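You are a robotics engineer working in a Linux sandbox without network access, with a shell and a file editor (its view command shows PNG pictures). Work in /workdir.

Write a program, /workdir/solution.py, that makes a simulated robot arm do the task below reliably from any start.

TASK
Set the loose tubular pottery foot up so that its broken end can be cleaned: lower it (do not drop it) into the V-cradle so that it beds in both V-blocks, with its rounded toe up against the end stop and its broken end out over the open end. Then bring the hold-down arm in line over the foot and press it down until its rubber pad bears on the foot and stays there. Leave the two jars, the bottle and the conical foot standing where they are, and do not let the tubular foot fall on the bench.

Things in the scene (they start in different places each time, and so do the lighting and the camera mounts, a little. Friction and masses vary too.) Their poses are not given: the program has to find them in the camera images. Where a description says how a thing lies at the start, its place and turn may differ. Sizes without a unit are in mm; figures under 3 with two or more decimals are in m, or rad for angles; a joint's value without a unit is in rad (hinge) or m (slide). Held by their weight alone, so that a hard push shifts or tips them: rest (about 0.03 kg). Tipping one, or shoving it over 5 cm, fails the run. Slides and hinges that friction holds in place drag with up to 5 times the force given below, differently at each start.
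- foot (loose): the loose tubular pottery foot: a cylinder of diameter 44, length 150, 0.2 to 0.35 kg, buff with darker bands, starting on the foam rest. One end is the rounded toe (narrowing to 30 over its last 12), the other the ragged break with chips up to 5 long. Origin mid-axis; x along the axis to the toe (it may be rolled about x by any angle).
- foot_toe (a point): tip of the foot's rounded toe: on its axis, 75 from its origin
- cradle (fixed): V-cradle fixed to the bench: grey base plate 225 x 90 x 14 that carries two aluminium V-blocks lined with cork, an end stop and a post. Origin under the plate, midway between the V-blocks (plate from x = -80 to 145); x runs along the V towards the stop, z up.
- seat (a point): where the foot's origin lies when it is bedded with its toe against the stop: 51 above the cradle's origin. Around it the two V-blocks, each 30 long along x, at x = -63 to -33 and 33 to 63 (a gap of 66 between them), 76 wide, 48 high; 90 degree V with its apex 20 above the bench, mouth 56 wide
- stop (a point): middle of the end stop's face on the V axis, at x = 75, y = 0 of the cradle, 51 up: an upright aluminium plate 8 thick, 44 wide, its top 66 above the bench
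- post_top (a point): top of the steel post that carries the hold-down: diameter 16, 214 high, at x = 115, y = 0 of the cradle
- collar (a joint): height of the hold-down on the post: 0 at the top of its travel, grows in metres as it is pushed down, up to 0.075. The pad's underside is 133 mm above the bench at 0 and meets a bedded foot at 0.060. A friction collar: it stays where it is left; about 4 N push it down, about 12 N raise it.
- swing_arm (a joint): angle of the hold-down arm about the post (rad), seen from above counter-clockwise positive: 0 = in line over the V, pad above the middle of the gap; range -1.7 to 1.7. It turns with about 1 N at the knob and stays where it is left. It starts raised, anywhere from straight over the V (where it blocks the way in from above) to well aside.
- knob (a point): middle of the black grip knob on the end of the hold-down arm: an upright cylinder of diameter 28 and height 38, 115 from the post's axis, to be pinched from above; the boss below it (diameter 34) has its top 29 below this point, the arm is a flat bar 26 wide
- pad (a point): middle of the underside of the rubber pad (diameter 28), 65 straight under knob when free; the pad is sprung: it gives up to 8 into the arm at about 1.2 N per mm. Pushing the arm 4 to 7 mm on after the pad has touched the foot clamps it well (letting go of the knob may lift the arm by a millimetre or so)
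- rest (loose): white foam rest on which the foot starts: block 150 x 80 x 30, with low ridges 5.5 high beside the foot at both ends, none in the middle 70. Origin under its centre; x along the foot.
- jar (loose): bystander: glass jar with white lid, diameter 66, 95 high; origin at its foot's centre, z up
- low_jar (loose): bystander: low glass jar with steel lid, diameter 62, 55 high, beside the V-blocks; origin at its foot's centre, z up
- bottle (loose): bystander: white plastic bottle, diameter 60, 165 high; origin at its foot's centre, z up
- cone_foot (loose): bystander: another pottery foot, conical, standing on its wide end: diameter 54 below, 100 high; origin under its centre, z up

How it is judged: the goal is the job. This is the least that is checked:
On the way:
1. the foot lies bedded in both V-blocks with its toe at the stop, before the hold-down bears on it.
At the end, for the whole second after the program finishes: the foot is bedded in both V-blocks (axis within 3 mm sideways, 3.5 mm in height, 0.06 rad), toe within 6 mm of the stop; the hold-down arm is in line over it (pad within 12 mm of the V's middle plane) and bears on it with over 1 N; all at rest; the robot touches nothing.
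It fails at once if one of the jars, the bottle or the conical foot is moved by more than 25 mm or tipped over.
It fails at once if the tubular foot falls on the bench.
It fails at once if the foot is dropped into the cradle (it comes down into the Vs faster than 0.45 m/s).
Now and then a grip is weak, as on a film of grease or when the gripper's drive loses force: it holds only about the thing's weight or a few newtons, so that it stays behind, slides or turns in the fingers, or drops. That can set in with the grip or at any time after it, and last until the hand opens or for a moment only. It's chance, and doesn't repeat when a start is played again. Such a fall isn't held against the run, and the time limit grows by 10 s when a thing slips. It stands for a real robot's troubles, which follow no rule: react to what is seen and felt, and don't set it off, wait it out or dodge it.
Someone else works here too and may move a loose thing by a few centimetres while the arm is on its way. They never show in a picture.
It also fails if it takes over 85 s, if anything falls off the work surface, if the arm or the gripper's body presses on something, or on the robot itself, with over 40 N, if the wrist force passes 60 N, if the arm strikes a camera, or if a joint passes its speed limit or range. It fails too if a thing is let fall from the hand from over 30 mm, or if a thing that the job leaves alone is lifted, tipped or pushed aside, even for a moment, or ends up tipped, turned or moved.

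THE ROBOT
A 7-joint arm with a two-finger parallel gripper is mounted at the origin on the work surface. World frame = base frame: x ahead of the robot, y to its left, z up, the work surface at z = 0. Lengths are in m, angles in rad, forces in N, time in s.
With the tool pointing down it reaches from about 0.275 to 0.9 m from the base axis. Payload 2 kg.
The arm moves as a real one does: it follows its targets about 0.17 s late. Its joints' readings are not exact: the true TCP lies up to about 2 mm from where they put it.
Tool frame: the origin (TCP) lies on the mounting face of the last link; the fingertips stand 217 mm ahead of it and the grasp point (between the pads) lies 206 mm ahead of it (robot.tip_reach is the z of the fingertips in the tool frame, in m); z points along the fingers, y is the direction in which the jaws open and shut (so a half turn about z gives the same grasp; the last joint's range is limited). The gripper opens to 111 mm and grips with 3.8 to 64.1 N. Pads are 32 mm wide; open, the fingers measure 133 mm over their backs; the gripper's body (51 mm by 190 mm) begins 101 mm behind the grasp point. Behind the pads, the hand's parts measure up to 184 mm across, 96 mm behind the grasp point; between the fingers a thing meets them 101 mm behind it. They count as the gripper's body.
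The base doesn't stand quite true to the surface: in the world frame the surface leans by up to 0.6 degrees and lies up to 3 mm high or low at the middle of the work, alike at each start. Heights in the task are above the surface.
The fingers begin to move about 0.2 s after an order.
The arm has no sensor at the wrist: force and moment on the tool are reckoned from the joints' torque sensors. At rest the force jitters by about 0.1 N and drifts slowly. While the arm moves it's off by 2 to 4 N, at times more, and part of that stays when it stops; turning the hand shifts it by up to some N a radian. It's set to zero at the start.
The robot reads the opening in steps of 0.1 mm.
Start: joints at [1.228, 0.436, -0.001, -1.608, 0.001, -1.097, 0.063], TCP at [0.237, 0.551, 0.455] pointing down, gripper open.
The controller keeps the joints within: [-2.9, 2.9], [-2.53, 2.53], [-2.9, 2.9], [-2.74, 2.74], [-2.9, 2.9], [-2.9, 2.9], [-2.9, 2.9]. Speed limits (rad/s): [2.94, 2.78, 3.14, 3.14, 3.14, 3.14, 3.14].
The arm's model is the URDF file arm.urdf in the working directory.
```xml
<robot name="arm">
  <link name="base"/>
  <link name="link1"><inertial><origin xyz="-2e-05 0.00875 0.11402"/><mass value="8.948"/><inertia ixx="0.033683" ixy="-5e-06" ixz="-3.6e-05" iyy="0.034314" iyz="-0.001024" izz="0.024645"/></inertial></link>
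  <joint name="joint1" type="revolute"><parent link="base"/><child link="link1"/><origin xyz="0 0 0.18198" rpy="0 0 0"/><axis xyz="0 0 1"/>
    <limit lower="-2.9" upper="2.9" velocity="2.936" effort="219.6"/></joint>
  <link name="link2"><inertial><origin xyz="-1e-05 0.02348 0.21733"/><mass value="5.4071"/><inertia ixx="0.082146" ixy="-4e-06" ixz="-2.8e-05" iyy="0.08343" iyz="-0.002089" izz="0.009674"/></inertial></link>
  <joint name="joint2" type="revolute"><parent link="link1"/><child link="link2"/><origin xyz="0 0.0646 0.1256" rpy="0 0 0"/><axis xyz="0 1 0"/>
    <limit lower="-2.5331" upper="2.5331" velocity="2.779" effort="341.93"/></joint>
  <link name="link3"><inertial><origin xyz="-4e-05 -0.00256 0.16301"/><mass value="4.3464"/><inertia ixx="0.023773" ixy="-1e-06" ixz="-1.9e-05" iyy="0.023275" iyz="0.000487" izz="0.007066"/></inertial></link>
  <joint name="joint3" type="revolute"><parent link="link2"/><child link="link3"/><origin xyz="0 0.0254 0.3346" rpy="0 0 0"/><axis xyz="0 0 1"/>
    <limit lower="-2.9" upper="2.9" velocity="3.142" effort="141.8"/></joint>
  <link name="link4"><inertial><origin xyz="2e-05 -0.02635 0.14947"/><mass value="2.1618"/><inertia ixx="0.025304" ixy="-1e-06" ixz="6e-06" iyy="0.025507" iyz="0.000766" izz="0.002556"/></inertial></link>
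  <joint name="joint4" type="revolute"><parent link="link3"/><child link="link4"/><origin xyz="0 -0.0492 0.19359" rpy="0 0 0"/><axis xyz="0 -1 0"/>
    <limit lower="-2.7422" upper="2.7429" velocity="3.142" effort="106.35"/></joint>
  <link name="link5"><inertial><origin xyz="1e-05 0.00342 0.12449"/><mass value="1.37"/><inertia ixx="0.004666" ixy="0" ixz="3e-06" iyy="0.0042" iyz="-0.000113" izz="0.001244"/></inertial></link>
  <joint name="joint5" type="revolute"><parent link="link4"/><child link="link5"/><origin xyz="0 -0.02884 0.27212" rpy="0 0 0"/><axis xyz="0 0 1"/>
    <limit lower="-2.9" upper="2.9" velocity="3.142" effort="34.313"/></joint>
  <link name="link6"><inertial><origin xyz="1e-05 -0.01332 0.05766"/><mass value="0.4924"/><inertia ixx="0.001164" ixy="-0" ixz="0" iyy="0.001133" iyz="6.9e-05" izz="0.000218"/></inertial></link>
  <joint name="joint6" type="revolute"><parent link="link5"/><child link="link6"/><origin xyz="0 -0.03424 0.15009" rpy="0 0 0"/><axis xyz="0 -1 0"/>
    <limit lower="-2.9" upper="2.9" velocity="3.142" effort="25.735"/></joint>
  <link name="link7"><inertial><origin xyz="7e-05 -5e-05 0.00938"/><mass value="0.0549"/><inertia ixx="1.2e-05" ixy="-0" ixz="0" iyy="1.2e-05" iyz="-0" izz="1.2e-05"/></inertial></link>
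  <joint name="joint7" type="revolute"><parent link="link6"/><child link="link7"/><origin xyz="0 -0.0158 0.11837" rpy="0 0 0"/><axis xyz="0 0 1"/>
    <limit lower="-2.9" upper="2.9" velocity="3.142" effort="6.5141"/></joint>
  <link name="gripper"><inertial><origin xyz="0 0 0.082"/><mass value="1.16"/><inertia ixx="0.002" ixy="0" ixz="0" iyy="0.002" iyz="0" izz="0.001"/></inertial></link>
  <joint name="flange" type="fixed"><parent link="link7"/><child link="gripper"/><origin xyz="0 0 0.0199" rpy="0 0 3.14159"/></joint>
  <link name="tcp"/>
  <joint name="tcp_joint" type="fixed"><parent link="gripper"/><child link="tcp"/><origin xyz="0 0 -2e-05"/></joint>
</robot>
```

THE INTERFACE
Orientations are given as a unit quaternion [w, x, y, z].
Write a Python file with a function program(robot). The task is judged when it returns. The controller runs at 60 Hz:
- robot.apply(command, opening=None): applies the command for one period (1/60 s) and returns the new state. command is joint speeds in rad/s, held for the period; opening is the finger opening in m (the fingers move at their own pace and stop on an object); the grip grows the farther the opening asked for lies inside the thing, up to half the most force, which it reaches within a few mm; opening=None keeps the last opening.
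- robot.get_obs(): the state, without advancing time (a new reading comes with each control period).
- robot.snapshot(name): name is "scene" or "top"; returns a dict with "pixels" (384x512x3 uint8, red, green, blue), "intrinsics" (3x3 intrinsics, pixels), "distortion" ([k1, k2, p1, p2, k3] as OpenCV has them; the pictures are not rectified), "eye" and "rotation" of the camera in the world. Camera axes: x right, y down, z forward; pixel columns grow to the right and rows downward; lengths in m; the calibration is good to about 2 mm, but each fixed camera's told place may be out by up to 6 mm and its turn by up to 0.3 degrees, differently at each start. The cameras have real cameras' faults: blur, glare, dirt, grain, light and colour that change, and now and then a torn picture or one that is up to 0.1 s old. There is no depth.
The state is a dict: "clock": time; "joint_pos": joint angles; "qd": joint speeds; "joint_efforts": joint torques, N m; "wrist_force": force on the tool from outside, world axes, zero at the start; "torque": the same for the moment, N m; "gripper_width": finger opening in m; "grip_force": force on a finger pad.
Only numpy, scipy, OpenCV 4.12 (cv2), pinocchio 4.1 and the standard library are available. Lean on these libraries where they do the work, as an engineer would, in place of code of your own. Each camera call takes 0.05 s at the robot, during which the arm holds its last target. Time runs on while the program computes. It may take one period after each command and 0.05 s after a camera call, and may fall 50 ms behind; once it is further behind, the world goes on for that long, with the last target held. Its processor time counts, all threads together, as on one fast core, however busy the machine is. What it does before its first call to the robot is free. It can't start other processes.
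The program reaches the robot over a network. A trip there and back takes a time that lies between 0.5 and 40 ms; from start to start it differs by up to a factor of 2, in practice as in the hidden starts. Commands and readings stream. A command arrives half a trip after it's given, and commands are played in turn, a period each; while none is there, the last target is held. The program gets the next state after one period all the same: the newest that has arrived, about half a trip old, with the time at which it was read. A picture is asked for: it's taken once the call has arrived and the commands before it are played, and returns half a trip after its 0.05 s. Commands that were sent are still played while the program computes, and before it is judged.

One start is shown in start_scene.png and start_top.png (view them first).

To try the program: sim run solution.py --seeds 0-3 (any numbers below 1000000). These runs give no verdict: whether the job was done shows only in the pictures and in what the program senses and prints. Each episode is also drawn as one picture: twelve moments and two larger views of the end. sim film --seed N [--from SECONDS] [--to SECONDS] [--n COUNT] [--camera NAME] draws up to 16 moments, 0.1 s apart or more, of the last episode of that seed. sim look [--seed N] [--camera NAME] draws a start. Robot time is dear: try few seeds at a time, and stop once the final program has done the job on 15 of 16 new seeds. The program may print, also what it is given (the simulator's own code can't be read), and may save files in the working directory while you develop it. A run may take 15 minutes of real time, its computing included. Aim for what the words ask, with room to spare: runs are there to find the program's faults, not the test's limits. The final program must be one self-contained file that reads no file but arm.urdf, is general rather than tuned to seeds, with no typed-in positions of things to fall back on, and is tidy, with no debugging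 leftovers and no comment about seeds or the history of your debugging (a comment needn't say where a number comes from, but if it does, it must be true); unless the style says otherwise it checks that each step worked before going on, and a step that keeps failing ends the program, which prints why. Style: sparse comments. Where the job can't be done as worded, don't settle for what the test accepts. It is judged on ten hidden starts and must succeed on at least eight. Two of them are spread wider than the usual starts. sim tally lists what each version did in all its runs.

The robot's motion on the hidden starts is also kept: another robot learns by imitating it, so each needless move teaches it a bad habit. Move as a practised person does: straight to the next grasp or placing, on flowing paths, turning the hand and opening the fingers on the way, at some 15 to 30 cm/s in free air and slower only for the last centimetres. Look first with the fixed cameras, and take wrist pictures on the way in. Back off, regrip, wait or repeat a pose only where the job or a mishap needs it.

View /workdir/start_scene.png

View /workdir/start_top.png

```bash
cd /workdir; ls -la; cat arm.urdf | head -50; sim --help; nproc; python3 -V
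```

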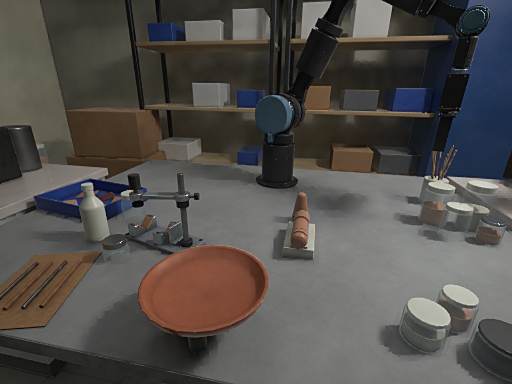

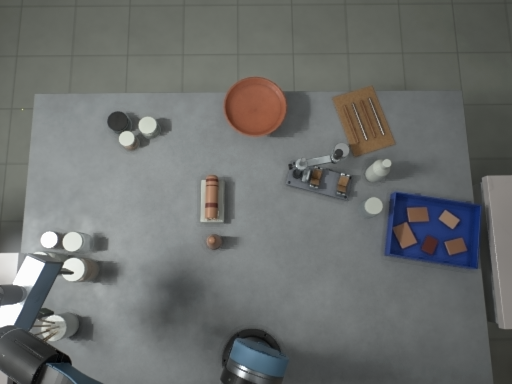

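```text
total 440
drwxr-xr-x  3 agent agent   4096 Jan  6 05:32 .
drwxr-xr-x 23 root  root    4096 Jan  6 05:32 ..
-rw-r--r--  1 agent agent   3481 Jan  1  1970 arm.urdf
drwxr-xr-x  2 agent agent   4096 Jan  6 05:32 pics
-rw-r--r--  1 agent agent 239377 Jan  1  1970 start_scene.png
-rw-r--r--  1 agent agent 188667 Jan  1  1970 start_top.png
<robot name="arm">
  <link name="base"/>
  <link name="link1"><inertial><origin xyz="-2e-05 0.00875 0.11402"/><mass value="8.948"/><inertia ixx="0.033683" ixy="-5e-06" ixz="-3.6e-05" iyy="0.034314" iyz="-0.001024" izz="0.024645"/></inertial></link>
  <joint name="joint1" type="revolute"><parent link="base"/><child link="link1"/><origin xyz="0 0 0.18198" rpy="0 0 0"/><axis xyz="0 0 1"/>
    <limit lower="-2.9" upper="2.9" velocity="2.936" effort="219.6"/></joint>
  <link name="link2"><inertial><origin xyz="-1e-05 0.02348 0.21733"/><mass value="5.4071"/><inertia ixx="0.082146" ixy="-4e-06" ixz="-2.8e-05" iyy="0.08343" iyz="-0.002089" izz="0.009674"/></inertial></link>
  <joint name="joint2" type="revolute"><parent link="link1"/><child link="link2"/><origin xyz="0 0.0646 0.1256" rpy="0 0 0"/><axis xyz="0 1 0"/>
    <limit lower="-2.5331" upper="2.5331" velocity="2.779" effort="341.93"/></joint>
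  <link name="link3"><inertial><origin xyz="-4e-05 -0.00256 0.16301"/><mass value="4.3464"/><inertia ixx="0.023773" ixy="-1e-06" ixz="-1.9e-05" iyy="0.023275" iyz="0.000487" izz="0.007066"/></inertial></link>
  <joint name="joint3" type="revolute"><parent link="link2"/><child link="link3"/><origin xyz="0 0.0254 0.3346" rpy="0 0 0"/><axis xyz="0 0 1"/>
    <limit lower="-2.9" upper="2.9" velocity="3.142" effort="141.8"/></joint>
  <link name="link4"><inertial><origin xyz="2e-05 -0.02635 0.14947"/><mass value="2.1618"/><inertia ixx="0.025304" ixy="-1e-06" ixz="6e-06" iyy="0.025507" iyz="0.000766" izz="0.002556"/></inertial></link>
  <joint name="joint4" type="revolute"><parent link="link3"/><child link="link4"/><origin xyz="0 -0.0492 0.19359" rpy="0 0 0"/><axis xyz="0 -1 0"/>
    <limit lower="-2.7422" upper="2.7429" velocity="3.142" effort="106.35"/></joint>
  <link name="link5"><inertial><origin xyz="1e-05 0.00342 0.12449"/><mass value="1.37"/><inertia ixx="0.004666" ixy="0" ixz="3e-06" iyy="0.0042" iyz="-0.000113" izz="0.001244"/></inertial></link>
  <joint name="joint5" type="revolute"><parent link="link4"/><child link="link5"/><origin xyz="0 -0.02884 0.27212" rpy="0 0 0"/><axis xyz="0 0 1"/>
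    <limit lower="-2.9" upper="2.9" velocity="3.142" effort="34.313"/></joint>
  <link name="link6"><inertial><origin xyz="1e-05 -0.01332 0.05766"/><mass value="0.4924"/><inertia ixx="0.001164" ixy="-0" ixz="0" iyy="0.001133" iyz="6.9e-05" izz="0.000218"/></inertial></link>
  <joint name="joint6" type="revolute"><parent link="link5"/><child link="link6"/><origin xyz="0 -0.03424 0.15009" rpy="0 0 0"/><axis xyz="0 -1 0"/>
    <limit lower="-2.9" upper="2.9" velocity="3.142" effort="25.735"/></joint>
  <link name="link7"><inertial><origin xyz="7e-05 -5e-05 0.00938"/><mass value="0.0549"/><inertia ixx="1.2e-05" ixy="-0" ixz="0" iyy="1.2e-05" iyz="-0" izz="1.2e-05"/></inertial></link>
  <joint name="joint7" type="revolute"><parent link="link6"/><child link="link7"/><origin xyz="0 -0.0158 0.11837" rpy="0 0 0"/><axis xyz="0 0 1"/>
    <limit lower="-2.9" upper="2.9" velocity="3.142" effort="6.5141"/></joint>
  <link name="gripper"><inertial><origin xyz="0 0 0.082"/><mass value="1.16"/><inertia ixx="0.002" ixy="0" ixz="0" iyy="0.002" iyz="0" izz="0.001"/></inertial></link>
  <joint name="flange" type="fixed"><parent link="link7"/><child link="gripper"/><origin xyz="0 0 0.0199" rpy="0 0 3.14159"/></joint>
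  <link name="tcp"/>
  <joint name="tcp_joint" type="fixed"><parent link="gripper"/><child link="tcp"/><origin xyz="0 0 -2e-05"/></joint>
</robot>usage: sim [-h] {run,look,film,tally} ...

positional arguments:
  {run,look,film,tally}

options:
  -h, --help            show this help message and exit
4
Python 3.13.15
```

```bash
cd /workdir; for c in run look film tally; do sim $c --help; done; ls pics; python3 -c "import cv2,scipy,pinocchio,numpy;print(cv2.__version__,scipy.__version__,numpy.__version__)"; python3 -c "import matplotlib; print('mpl')"; sim tally
```

```bash
cd /workdir; time sim look --seed 1; ls -la pics
```

```text
usage: sim run [-h] [--seeds SEEDS] [--film] program

positional arguments:
  program

options:
  -h, --help     show this help message and exit
  --seeds SEEDS
  --film
usage: sim look [-h] [--seed SEED] [--camera CAMERA]

options:
  -h, --help       show this help message and exit
  --seed SEED
  --camera CAMERA
usage: sim film [-h] [--seed SEED] [--from START] [--to STOP] [--n N]
                [--camera CAMERA]

options:
  -h, --help       show this help message and exit
  --seed SEED
  --from START
  --to STOP
  --n N
  --camera CAMERA
usage: sim tally [-h] [program]

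positional arguments:
  program

options:
  -h, --help  show this help message and exit
4.12.0 1.16.1 2.3.5
no runs yet
Traceback (most recent call last):
  File "<string>", line 1, in <module>
    import matplotlib; print('mpl')
    ^^^^^^^^^^^^^^^^^
ModuleNotFoundError: No module named 'matplotlib'
```

```text
picture: /workdir/pics/look_1.png
total 260
drwxr-xr-x 2 agent agent   4096 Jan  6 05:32 .
drwxr-xr-x 3 agent agent   4096 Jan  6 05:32 ..
-rw-r--r-- 1 agent agent 257362 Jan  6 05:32 look_1.png

real	0m1.989s
user	0m0.026s
sys	0m0.004s
```

View /workdir/pics/look_1.png

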